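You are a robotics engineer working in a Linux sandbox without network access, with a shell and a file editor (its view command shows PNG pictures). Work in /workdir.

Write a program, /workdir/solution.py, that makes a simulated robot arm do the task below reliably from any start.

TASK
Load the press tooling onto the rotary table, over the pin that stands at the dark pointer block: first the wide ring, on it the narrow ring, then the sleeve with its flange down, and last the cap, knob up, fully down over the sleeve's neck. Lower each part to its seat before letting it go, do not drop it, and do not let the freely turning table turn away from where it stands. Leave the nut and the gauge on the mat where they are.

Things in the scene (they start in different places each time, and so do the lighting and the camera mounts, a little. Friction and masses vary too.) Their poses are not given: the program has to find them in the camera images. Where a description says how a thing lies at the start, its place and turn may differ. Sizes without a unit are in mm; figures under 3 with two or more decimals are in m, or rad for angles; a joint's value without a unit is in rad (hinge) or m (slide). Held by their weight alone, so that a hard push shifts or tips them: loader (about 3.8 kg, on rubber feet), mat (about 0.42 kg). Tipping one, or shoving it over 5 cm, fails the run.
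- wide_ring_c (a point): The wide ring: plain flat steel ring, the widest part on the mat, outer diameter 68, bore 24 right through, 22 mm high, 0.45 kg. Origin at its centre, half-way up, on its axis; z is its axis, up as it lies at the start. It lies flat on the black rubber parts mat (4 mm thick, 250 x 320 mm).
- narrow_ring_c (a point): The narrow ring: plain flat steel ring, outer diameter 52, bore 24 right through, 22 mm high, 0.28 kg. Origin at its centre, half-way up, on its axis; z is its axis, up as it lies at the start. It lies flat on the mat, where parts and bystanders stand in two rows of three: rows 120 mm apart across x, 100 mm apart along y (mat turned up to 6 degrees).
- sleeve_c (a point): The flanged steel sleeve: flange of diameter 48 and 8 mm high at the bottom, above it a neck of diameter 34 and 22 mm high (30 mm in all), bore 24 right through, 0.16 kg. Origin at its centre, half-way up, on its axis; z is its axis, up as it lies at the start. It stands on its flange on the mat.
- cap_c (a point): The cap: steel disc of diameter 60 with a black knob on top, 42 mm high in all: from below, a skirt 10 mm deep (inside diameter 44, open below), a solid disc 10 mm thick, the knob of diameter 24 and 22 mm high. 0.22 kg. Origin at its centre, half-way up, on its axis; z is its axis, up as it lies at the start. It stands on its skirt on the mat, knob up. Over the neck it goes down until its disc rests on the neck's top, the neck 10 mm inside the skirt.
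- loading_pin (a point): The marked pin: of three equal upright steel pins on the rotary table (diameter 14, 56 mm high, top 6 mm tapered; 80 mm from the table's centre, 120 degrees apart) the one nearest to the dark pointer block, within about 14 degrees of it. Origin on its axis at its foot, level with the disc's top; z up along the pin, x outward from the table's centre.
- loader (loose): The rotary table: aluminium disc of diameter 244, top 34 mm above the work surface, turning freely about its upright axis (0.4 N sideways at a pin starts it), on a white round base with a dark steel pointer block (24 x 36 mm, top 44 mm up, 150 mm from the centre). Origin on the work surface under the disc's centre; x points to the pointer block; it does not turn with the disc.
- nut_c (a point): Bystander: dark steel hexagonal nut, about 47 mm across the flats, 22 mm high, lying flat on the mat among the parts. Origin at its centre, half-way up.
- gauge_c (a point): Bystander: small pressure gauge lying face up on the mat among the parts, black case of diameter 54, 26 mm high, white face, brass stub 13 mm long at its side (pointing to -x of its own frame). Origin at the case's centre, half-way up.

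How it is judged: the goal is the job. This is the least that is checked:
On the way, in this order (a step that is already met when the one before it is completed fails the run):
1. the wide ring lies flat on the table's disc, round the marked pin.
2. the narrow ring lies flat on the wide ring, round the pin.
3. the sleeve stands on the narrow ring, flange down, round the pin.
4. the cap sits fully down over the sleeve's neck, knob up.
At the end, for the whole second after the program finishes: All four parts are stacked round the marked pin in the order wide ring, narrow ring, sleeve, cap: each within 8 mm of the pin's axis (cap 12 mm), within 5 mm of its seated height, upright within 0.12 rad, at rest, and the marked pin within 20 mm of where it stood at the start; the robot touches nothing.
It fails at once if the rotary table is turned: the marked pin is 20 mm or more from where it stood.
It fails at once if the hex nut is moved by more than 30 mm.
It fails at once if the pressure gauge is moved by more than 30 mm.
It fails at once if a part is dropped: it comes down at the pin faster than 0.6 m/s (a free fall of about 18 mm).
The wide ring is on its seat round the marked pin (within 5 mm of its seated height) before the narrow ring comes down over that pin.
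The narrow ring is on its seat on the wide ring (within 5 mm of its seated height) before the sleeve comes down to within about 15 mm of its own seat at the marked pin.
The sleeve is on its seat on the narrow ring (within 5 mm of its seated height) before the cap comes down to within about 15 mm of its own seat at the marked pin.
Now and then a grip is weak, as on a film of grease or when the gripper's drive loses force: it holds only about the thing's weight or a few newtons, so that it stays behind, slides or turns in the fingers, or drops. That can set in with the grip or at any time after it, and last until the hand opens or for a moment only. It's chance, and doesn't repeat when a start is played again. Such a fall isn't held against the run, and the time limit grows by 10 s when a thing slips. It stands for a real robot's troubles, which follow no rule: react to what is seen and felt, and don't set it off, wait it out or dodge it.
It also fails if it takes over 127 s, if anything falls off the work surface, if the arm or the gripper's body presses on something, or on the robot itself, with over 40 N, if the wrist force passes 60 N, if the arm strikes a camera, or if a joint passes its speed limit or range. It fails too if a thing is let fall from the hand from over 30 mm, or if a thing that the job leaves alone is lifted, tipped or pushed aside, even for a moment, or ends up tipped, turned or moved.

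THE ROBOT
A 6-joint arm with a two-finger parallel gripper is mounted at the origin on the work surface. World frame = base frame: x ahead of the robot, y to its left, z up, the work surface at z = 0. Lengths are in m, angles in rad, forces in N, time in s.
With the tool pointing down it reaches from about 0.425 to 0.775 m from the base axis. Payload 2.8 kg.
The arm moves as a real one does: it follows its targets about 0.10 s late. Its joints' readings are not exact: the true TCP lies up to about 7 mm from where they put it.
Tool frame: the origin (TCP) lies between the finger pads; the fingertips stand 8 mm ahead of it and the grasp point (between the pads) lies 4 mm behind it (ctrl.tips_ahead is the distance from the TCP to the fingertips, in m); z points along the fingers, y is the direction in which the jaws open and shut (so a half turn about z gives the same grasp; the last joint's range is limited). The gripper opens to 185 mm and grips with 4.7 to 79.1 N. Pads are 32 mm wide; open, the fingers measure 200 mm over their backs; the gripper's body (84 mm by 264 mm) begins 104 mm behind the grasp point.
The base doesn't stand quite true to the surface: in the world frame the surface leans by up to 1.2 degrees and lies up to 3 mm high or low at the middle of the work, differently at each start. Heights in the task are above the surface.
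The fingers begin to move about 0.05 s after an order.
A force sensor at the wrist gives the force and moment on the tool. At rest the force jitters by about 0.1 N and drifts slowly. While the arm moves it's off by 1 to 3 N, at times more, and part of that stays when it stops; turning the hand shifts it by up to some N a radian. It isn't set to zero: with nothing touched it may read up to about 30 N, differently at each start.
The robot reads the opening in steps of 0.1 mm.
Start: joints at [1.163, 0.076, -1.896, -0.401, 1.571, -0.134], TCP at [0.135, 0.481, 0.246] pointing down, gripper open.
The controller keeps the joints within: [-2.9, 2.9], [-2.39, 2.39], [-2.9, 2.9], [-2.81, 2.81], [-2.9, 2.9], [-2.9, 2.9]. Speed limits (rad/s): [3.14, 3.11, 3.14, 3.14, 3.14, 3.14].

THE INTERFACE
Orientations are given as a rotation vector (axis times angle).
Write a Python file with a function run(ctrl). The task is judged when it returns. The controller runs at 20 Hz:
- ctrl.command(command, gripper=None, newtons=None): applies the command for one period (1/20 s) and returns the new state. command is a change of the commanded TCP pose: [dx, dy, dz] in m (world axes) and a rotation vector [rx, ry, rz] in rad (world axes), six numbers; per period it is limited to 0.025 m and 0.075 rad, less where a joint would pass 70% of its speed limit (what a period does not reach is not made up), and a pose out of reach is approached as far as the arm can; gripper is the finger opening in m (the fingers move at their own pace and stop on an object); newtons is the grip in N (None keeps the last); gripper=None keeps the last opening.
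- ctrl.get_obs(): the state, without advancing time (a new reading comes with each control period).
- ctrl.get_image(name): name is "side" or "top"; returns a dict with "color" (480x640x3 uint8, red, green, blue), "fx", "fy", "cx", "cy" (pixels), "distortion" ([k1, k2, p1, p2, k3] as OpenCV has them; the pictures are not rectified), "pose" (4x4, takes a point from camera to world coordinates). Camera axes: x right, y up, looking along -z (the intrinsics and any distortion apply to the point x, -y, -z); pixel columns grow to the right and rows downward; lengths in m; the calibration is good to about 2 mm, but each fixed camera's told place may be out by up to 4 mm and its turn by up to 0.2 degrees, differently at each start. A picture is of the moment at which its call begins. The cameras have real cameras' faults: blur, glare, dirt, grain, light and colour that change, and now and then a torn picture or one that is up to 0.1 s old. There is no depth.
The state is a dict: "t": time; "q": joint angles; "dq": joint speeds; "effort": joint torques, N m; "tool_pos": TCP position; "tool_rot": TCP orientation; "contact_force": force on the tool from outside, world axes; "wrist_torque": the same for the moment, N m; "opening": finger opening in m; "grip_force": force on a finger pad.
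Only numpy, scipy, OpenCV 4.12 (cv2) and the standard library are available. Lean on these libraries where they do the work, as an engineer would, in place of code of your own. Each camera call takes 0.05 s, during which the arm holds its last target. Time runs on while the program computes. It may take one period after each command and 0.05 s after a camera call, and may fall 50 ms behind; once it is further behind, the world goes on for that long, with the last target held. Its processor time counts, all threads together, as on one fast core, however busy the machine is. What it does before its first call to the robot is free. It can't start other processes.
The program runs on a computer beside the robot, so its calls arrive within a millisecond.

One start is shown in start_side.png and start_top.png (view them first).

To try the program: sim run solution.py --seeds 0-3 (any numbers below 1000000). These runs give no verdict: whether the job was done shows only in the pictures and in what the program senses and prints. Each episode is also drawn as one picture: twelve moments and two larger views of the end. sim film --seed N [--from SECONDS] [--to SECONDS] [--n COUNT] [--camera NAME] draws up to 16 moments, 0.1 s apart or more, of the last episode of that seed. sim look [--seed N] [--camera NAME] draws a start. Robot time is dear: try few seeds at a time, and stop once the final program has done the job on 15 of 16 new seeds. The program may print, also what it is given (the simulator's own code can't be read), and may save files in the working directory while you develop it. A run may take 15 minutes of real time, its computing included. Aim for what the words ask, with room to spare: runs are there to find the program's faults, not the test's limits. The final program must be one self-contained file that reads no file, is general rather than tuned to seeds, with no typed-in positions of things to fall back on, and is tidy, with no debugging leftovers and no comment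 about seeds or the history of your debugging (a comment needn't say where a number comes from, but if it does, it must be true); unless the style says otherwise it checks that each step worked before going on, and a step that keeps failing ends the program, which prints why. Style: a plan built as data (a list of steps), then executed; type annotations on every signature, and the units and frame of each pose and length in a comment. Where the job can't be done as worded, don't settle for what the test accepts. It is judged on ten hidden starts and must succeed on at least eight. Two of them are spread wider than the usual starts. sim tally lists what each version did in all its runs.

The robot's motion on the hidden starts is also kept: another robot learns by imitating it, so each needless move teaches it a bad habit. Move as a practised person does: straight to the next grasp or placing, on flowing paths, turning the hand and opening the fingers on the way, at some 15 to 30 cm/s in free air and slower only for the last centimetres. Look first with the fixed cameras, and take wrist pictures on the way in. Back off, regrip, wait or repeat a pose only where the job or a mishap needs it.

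View /workdir/start_side.png

View /workdir/start_top.png

```bash
cd /workdir; ls -la; sim --help; sim run --help; sim look --help; sim film --help; nproc; python3 -V; python3 -c "import matplotlib"
```

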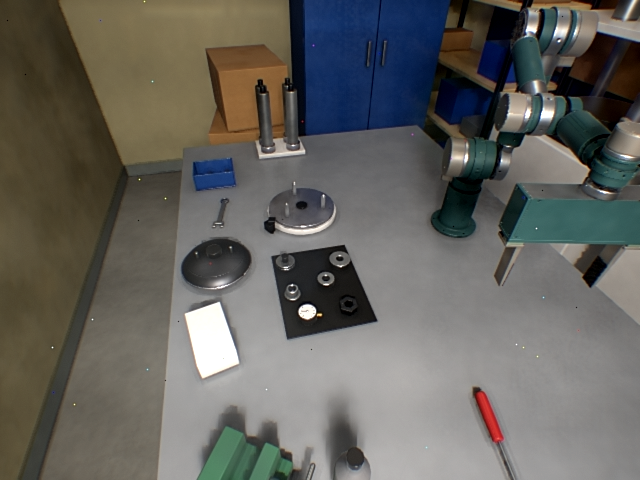

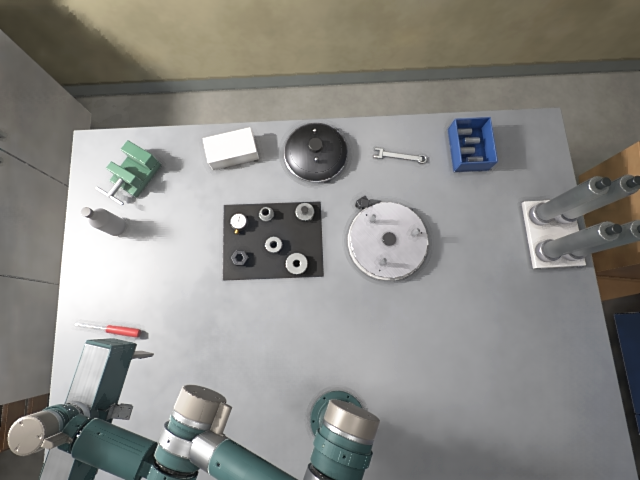

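```text
total 668
drwxr-xr-x  3 agent agent   4096 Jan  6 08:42 .
drwxr-xr-x 23 root  root    4096 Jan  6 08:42 ..
drwxr-xr-x  2 agent agent   4096 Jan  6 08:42 pics
-rw-r--r--  1 agent agent 368362 Jan  1  1970 start_side.png
-rw-r--r--  1 agent agent 299201 Jan  1  1970 start_top.png
usage: sim [-h] {run,look,film,tally} ...

positional arguments:
  {run,look,film,tally}

options:
  -h, --help            show this help message and exit
usage: sim run [-h] [--seeds SEEDS] [--film] program

positional arguments:
  program

options:
  -h, --help     show this help message and exit
  --seeds SEEDS
  --film
usage: sim look [-h] [--seed SEED] [--camera CAMERA]

options:
  -h, --help       show this help message and exit
  --seed SEED
  --camera CAMERA
usage: sim film [-h] [--seed SEED] [--from START] [--to STOP] [--n N]
                [--camera CAMERA]

options:
  -h, --help       show this help message and exit
  --seed SEED
  --from START
  --to STOP
  --n N
  --camera CAMERA
4
Python 3.13.15
Traceback (most recent call last):
  File "<string>", line 1, in <module>
    import matplotlib
ModuleNotFoundError: No module named 'matplotlib'
```

```bash
cd /workdir; mkdir -p data; cat > cap.py <<'E'
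import numpy as np, pickle, time
def run(ctrl):
    o=ctrl.get_obs(); 
    d={'obs':o,'im':{n:[ctrl.get_image(n) for _ in range(6)] for n in ('top','side')}}
    np.set_printoptions(precision=4,suppress=True)
    print(o, ctrl.tips_ahead, [a for a in dir(ctrl) if a[0]!='_'])
    for n in d['im']:
        print({k:v for k,v in d['im'][n][0].items() if k!='color'})
    pickle.dump(d,open('data/s_%d.pkl'%(time.time()*1000),'wb'))
E
time sim run cap.py --seeds 0-1; ls data pics; sim look --seed 2; sim tally
```

```text
seed 0: ran (1.9 s)
  peaks (forces smoothed over 0.04 s; joint_speed as a share of its limit): {'wrist_N': 0.15, 'joint_speed': 0.0}
  printed:
    {'t': 0.0, 'q': array([ 1.163 ,  0.0767, -1.8964, -0.4005,  1.5708, -0.134 ]), 'dq': array([ 0.0004, -0.0003, -0.0003,  0.0002, -0.0007,  0.    ]), 'effort': array([ -0.0271, -27.8585,  23.7355,  -5.4328,  -0.0162,   0.01  ]), 'tool_pos': array([0.135 , 0.481 , 0.2457]), 'tool_rot': array([ 2.5031,  1.8969, -0.0026]), 'contact_force': array([  6.9237,  13.2956, -22.2693]), 'wrist_torque': array([ 0.3353, -0.4177, -0.1439]), 'grip_force': 0.0, 'opening': 0.184576} 0.008 ['MotionError', 'command', 'get_image', 'get_obs', 'tips_ahead']
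    {'fx': 380.1, 'fy': 380.1, 'cx': 319.6, 'cy': 242.3, 'distortion': array([0., 0., 0., 0., 0.]), 'pose': array([[-0.0236,  0.9764, -0.2146,  0.2582],
           [-0.9996, -0.0258, -0.0078,  0.0099],
           [-0.0132,  0.2143,  0.9767,  1.1708],
           [ 0.    ,  0.    ,  0.    ,  1.    ]])}
    {'fx': 351.73333333333335, 'fy': 351.73333333333335, 'cx': 324.14000000000004, 'cy': 235.19333333333336, 'distortion': array([0., 0., 0., 0., 0.]), 'pose': array([[-0.9686, -0.1477,  0.2   ,  0.7343],
           [ 0.2479, -0.6341,  0.7325,  0.856 ],
           [ 0.0187,  0.759 ,  0.6508,  0.7984],
           [ 0.    ,  0.    ,  0.    ,  1.    ]])}
seed 1: ran (1.9 s)
  peaks (forces smoothed over 0.04 s; joint_speed as a share of its limit): {'wrist_N': 0.15, 'joint_speed': 0.0}
  printed:
    {'t': 0.0, 'q': array([ 1.163 ,  0.0767, -1.8965, -0.4005,  1.5708, -0.134 ]), 'dq': array([-0.0003,  0.    , -0.0001,  0.0003,  0.001 ,  0.0006]), 'effort': array([ -0.3304, -27.3181,  23.8854,  -5.4536,  -0.0064,   0.0234]), 'tool_pos': array([0.135 , 0.481 , 0.2457]), 'tool_rot': array([ 2.5031,  1.8969, -0.0026]), 'contact_force': array([  1.9767, -12.6835,  -5.7427]), 'wrist_torque': array([-0.1327,  0.049 , -0.1362]), 'grip_force': 0.0, 'opening': 0.184576} 0.008 ['MotionError', 'command', 'get_image', 'get_obs', 'tips_ahead']
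    {'fx': 380.1, 'fy': 380.1, 'cx': 319.6, 'cy': 242.3, 'distortion': array([0., 0., 0., 0., 0.]), 'pose': array([[-0.0396,  0.9777, -0.2062,  0.2625],
           [-0.9992, -0.0402,  0.0017,  0.0341],
           [-0.0066,  0.2061,  0.9785,  1.1948],
           [ 0.    ,  0.    ,  0.    ,  1.    ]])}
    {'fx': 351.73333333333335, 'fy': 351.73333333333335, 'cx': 324.14000000000004, 'cy': 235.19333333333336, 'distortion': array([0., 0., 0., 0., 0.]), 'pose': array([[-0.9605, -0.1806,  0.2117,  0.7467],
           [ 0.2783, -0.6189,  0.7345,  0.8802],
           [-0.0017,  0.7644,  0.6448,  0.7957],
           [ 0.    ,  0.    ,  0.    ,  1.    ]])}
2 run
data:
s_1799225028899.pkl
s_1799225029682.pkl

pics:
picture: /workdir/pics/look_1.png
version 1, cap.py: 2 runs, on seeds 0-1; peak wrist force 0 N, highest fall 0 mm, largest shift of a thing to be left alone 0 mm
The program as it stands hasn't run.

real	0m14.245s
user	0m0.032s
sys	0m0.012s
```

```bash
cd /workdir; sim run cap.py --seeds 2-11 | grep -v "^  *\[" | cut -c1-100 | grep seed; i=0; for f in data/s_*.pkl; do mv $f data/seed$i.pkl; i=$((i+1)); done
cat > view.py <<'E'
import pickle,cv2,numpy as np,sys
def proj(im,P):
    T=np.linalg.inv(im['pose']);c=T[:3,:3]@P+T[:3,3]
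    return im['cx']+im['fx']*c[0]/-c[2], im['cy']+im['fy']*-c[1]/-c[2]
for n in('top','side'):
    tiles=[]
    for s in range(12):
        d=pickle.load(open(f'data/seed{s}.pkl','rb'));im=d['im'][n][0]
        u,v=proj(im,np.array([.58,0,0]));u=int(u);v=int(v)
        c=im['color'][v-70:v+70,u-130:u+130] if n=='top' else im['color'][v-100:v+100,u-90:u+90]
        tiles.append(cv2.resize(c[...,::-1],None,fx=2.3,fy=2.3,interpolation=cv2.INTER_CUBIC))
    k=3 if n=='top' else 4
    cv2.imwrite(f'pics/{n}.png',np.vstack([np.hstack(tiles[i:i+k]) for i in range(0,12,k)]))
E
python3 view.py
```

View /workdir/pics/top.png

View /workdir/pics/side.png

```text
seed 2: ran (1.9 s)
seed 3: ran (1.9 s)
seed 4: ran (1.9 s)
seed 5: ran (1.9 s)
seed 6: ran (1.9 s)
seed 7: ran (1.9 s)
seed 8: ran (1.9 s)
seed 9: ran (1.9 s)
seed 10: ran (1.9 s)
seed 11: ran (1.9 s)
```

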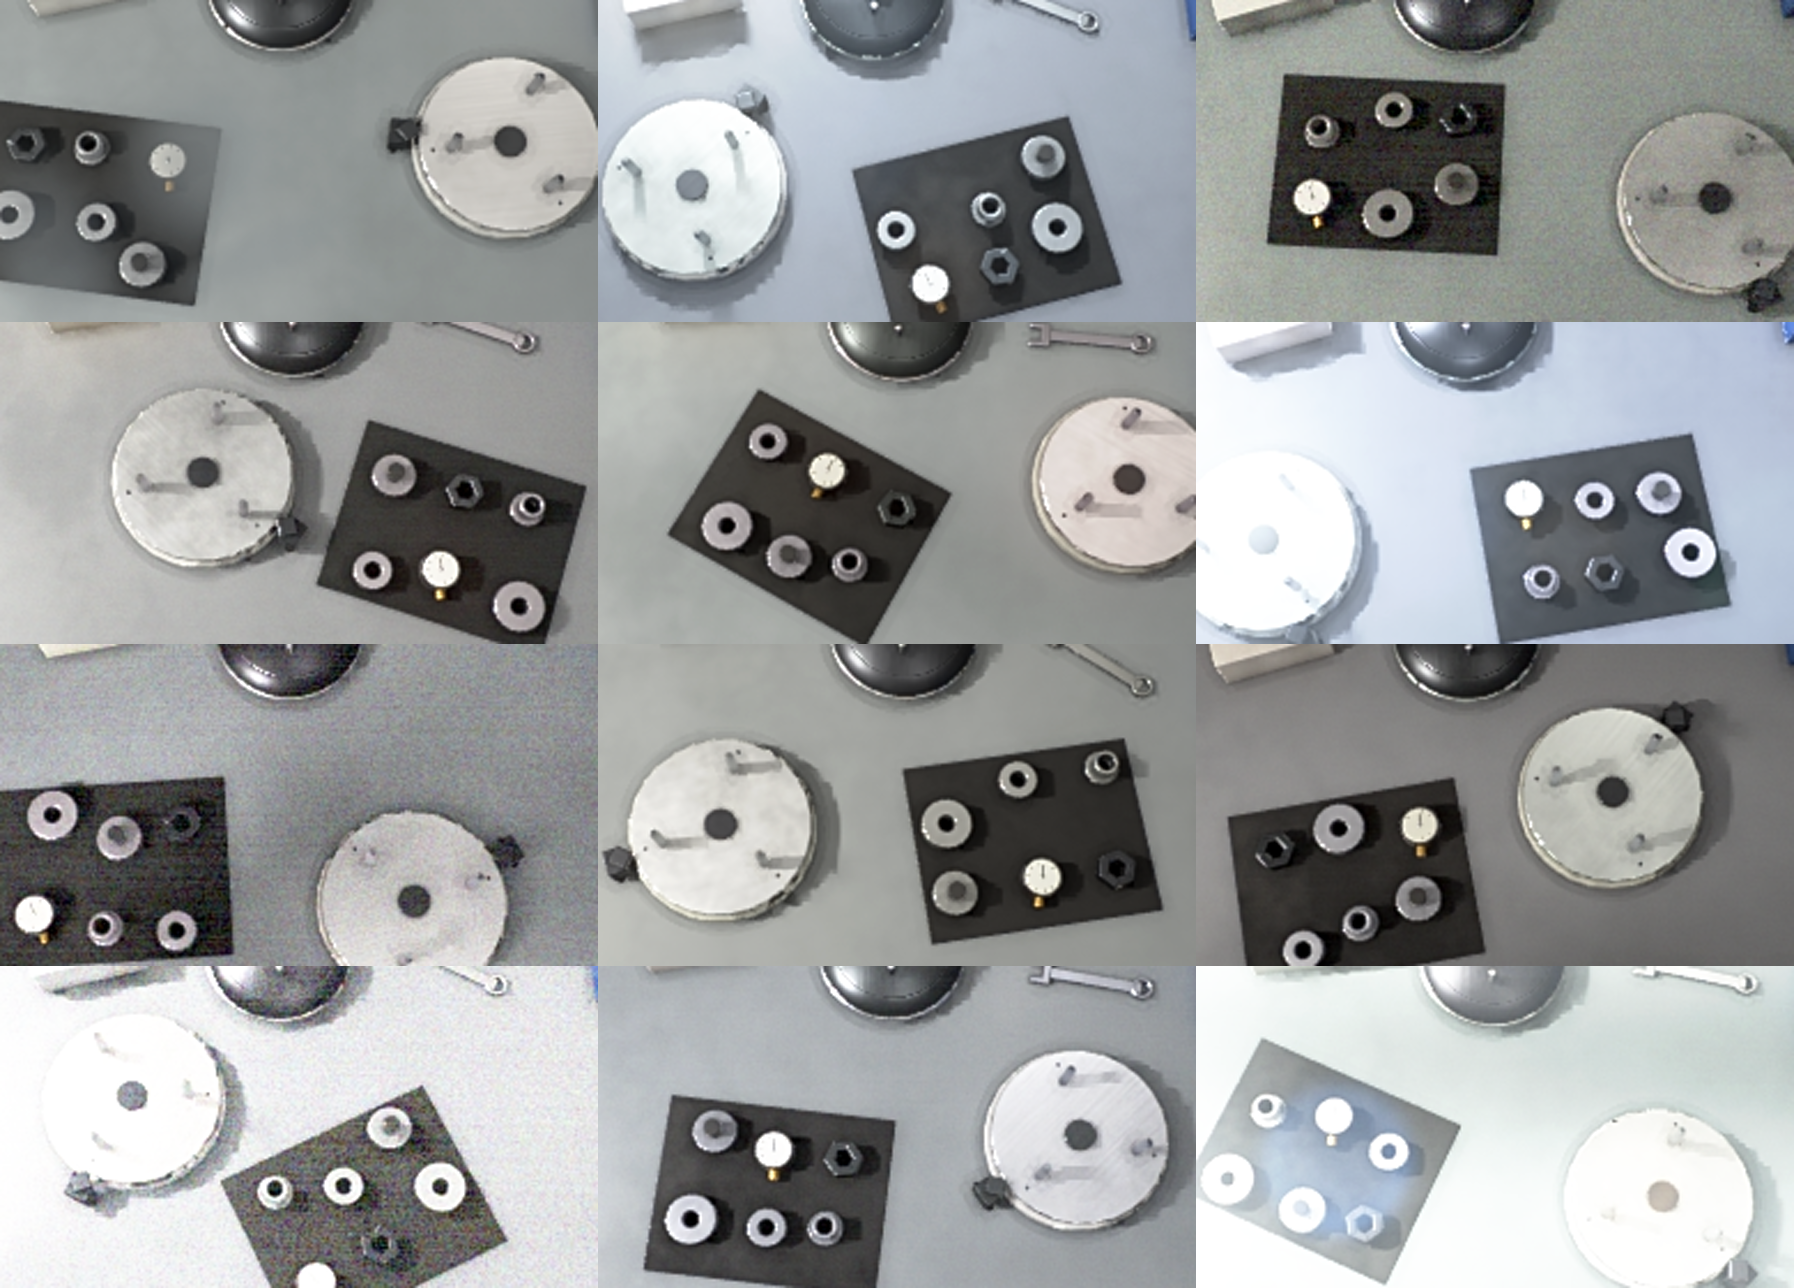

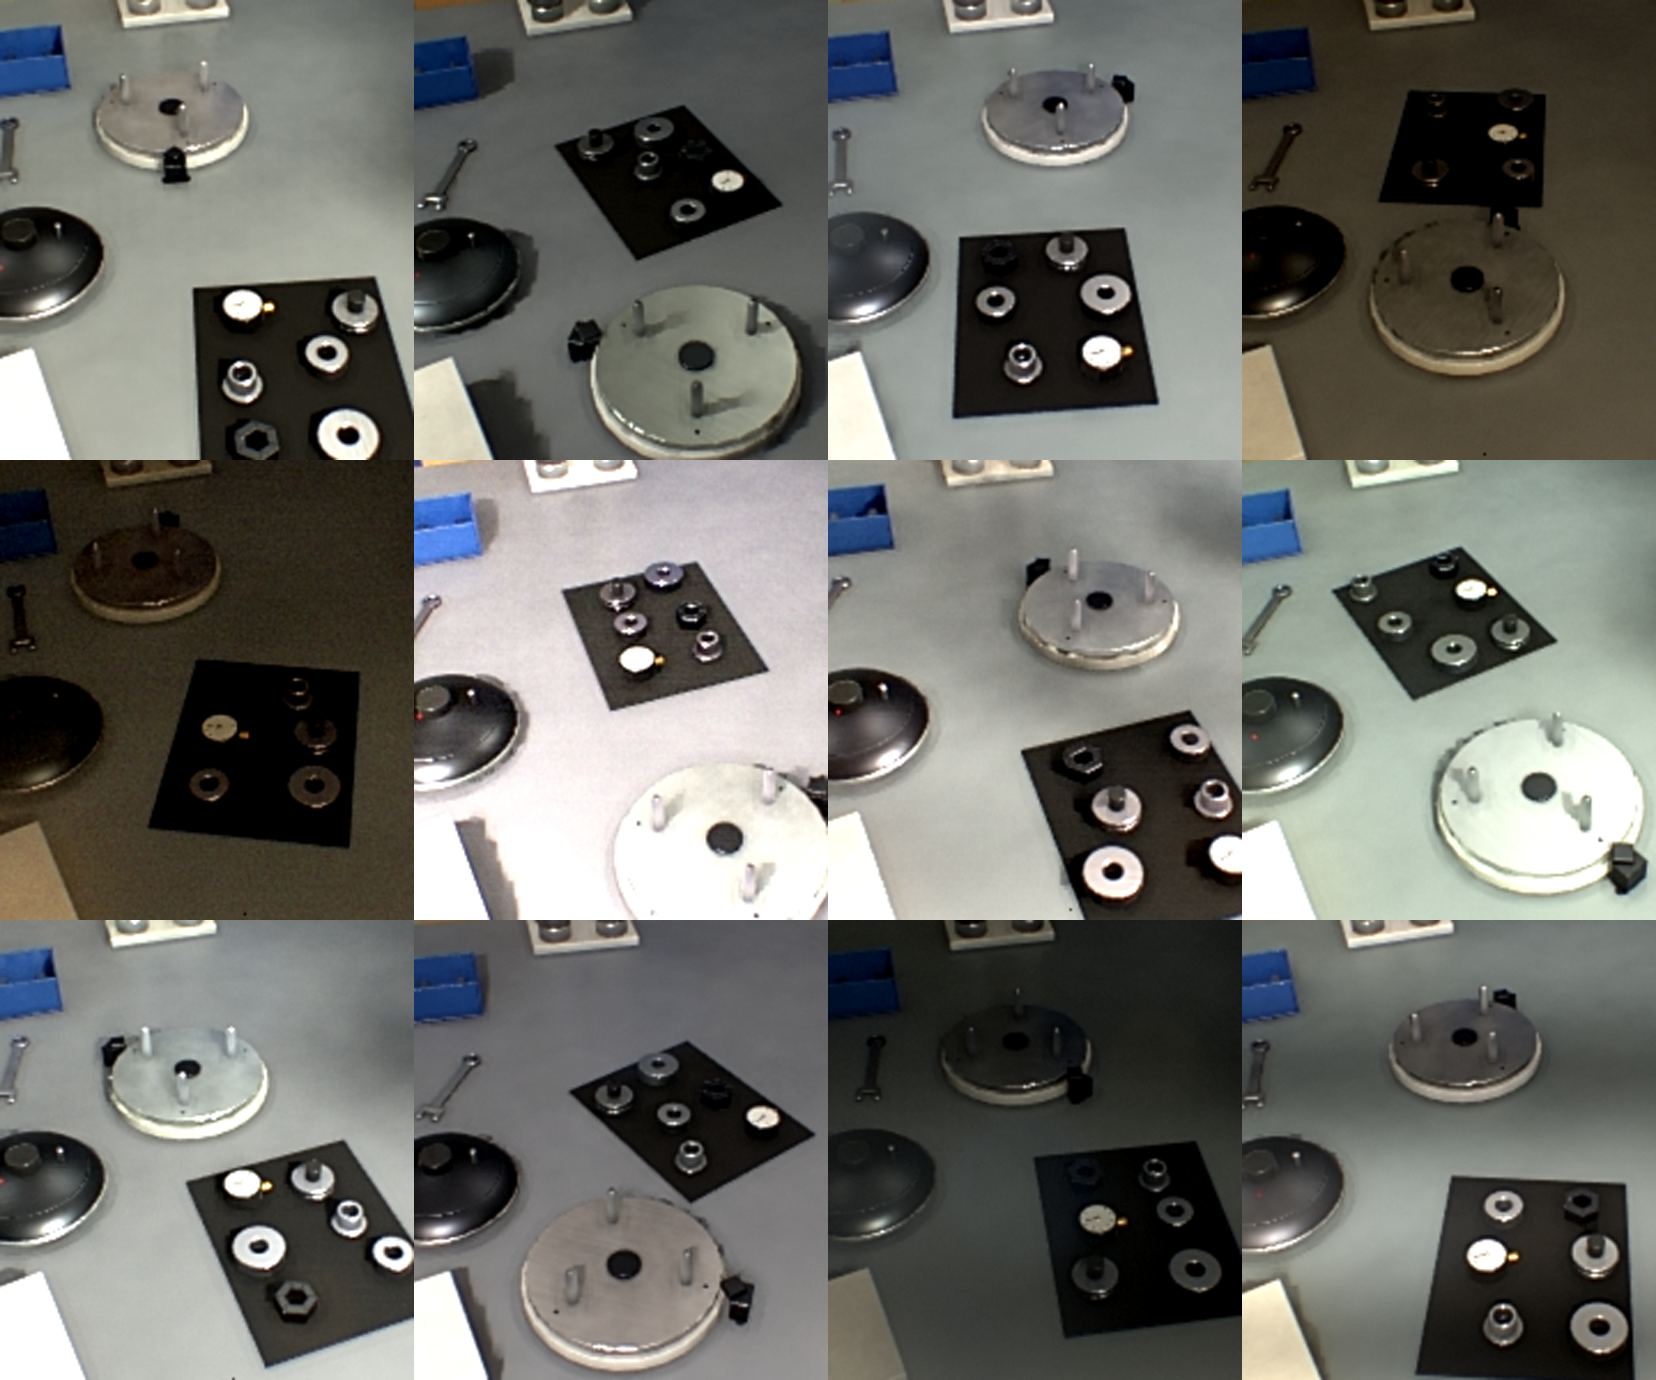

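```bash
cd /workdir; cat > view2.py <<'E'
import pickle,cv2,numpy as np,sys
from view import proj
def rect(im,z,x0=.3,x1=.85,y0=-.5,y1=.5,res=.001,img=None):
    X,Y=np.meshgrid(np.arange(x1,x0,-res),np.arange(y1,y0,-res),indexing='ij')
    T=np.linalg.inv(im['pose']);P=np.stack([X,Y,X*0+z],-1)@T[:3,:3].T+T[:3,3]
    u=im['cx']+im['fx']*P[...,0]/-P[...,2];v=im['cy']+im['fy']*P[...,1]/P[...,2]
    return cv2.remap(im['color'] if img is None else img,u.astype('f4'),v.astype('f4'),cv2.INTER_CUBIC)
if __name__=='__main__':
  rows=[]
  for s in map(int,sys.argv[1:]):
    d=pickle.load(open(f'data/seed{s}.pkl','rb'))
    r=[]
    for n in ('top','side'):
        a=np.mean([i['color'] for i in d['im'][n]],0).astype('f4')
        print(s,n,[round(float(i['color'].mean()),1) for i in d['im'][n]],np.std([i['color'][200:300,200:400] for i in d['im'][n]],0).mean())
        q=rect(d['im'][n][0],.034,img=a); q=np.clip(q/np.percentile(q,99.5),0,1)**.8*255
        r.append(q[...,::-1])
    rows.append(np.hstack(r))
  cv2.imwrite('pics/r.png',np.vstack(rows))
E
python3 view2.py 4 5 11
```

View /workdir/pics/r.png

View /workdir/pics/look_1.png

```text
4 top [118.7, 129.9, 119.8, 118.6, 120.6, 119.3] 6.474337947430386
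4 side [29.8, 26.8, 27.1, 33.8, 29.8, 27.2] 3.229709809011415
5 top [172.9, 174.8, 167.3, 179.8, 138.0, 143.7] 12.936243430958138
5 side [167.3, 188.7, 167.2, 178.5, 158.5, 167.3] 11.084404254868844
11 top [205.9, 182.3, 199.9, 208.5, 199.6, 188.9] 14.028789841719588
11 side [89.7, 99.8, 85.7, 80.9, 95.7, 84.9] 20.37270875387471
[ WARN:0@1.228] global loadsave.cpp:1063 imwrite_ Unsupported depth image for selected encoder is fallbacked to CV_8U.
```

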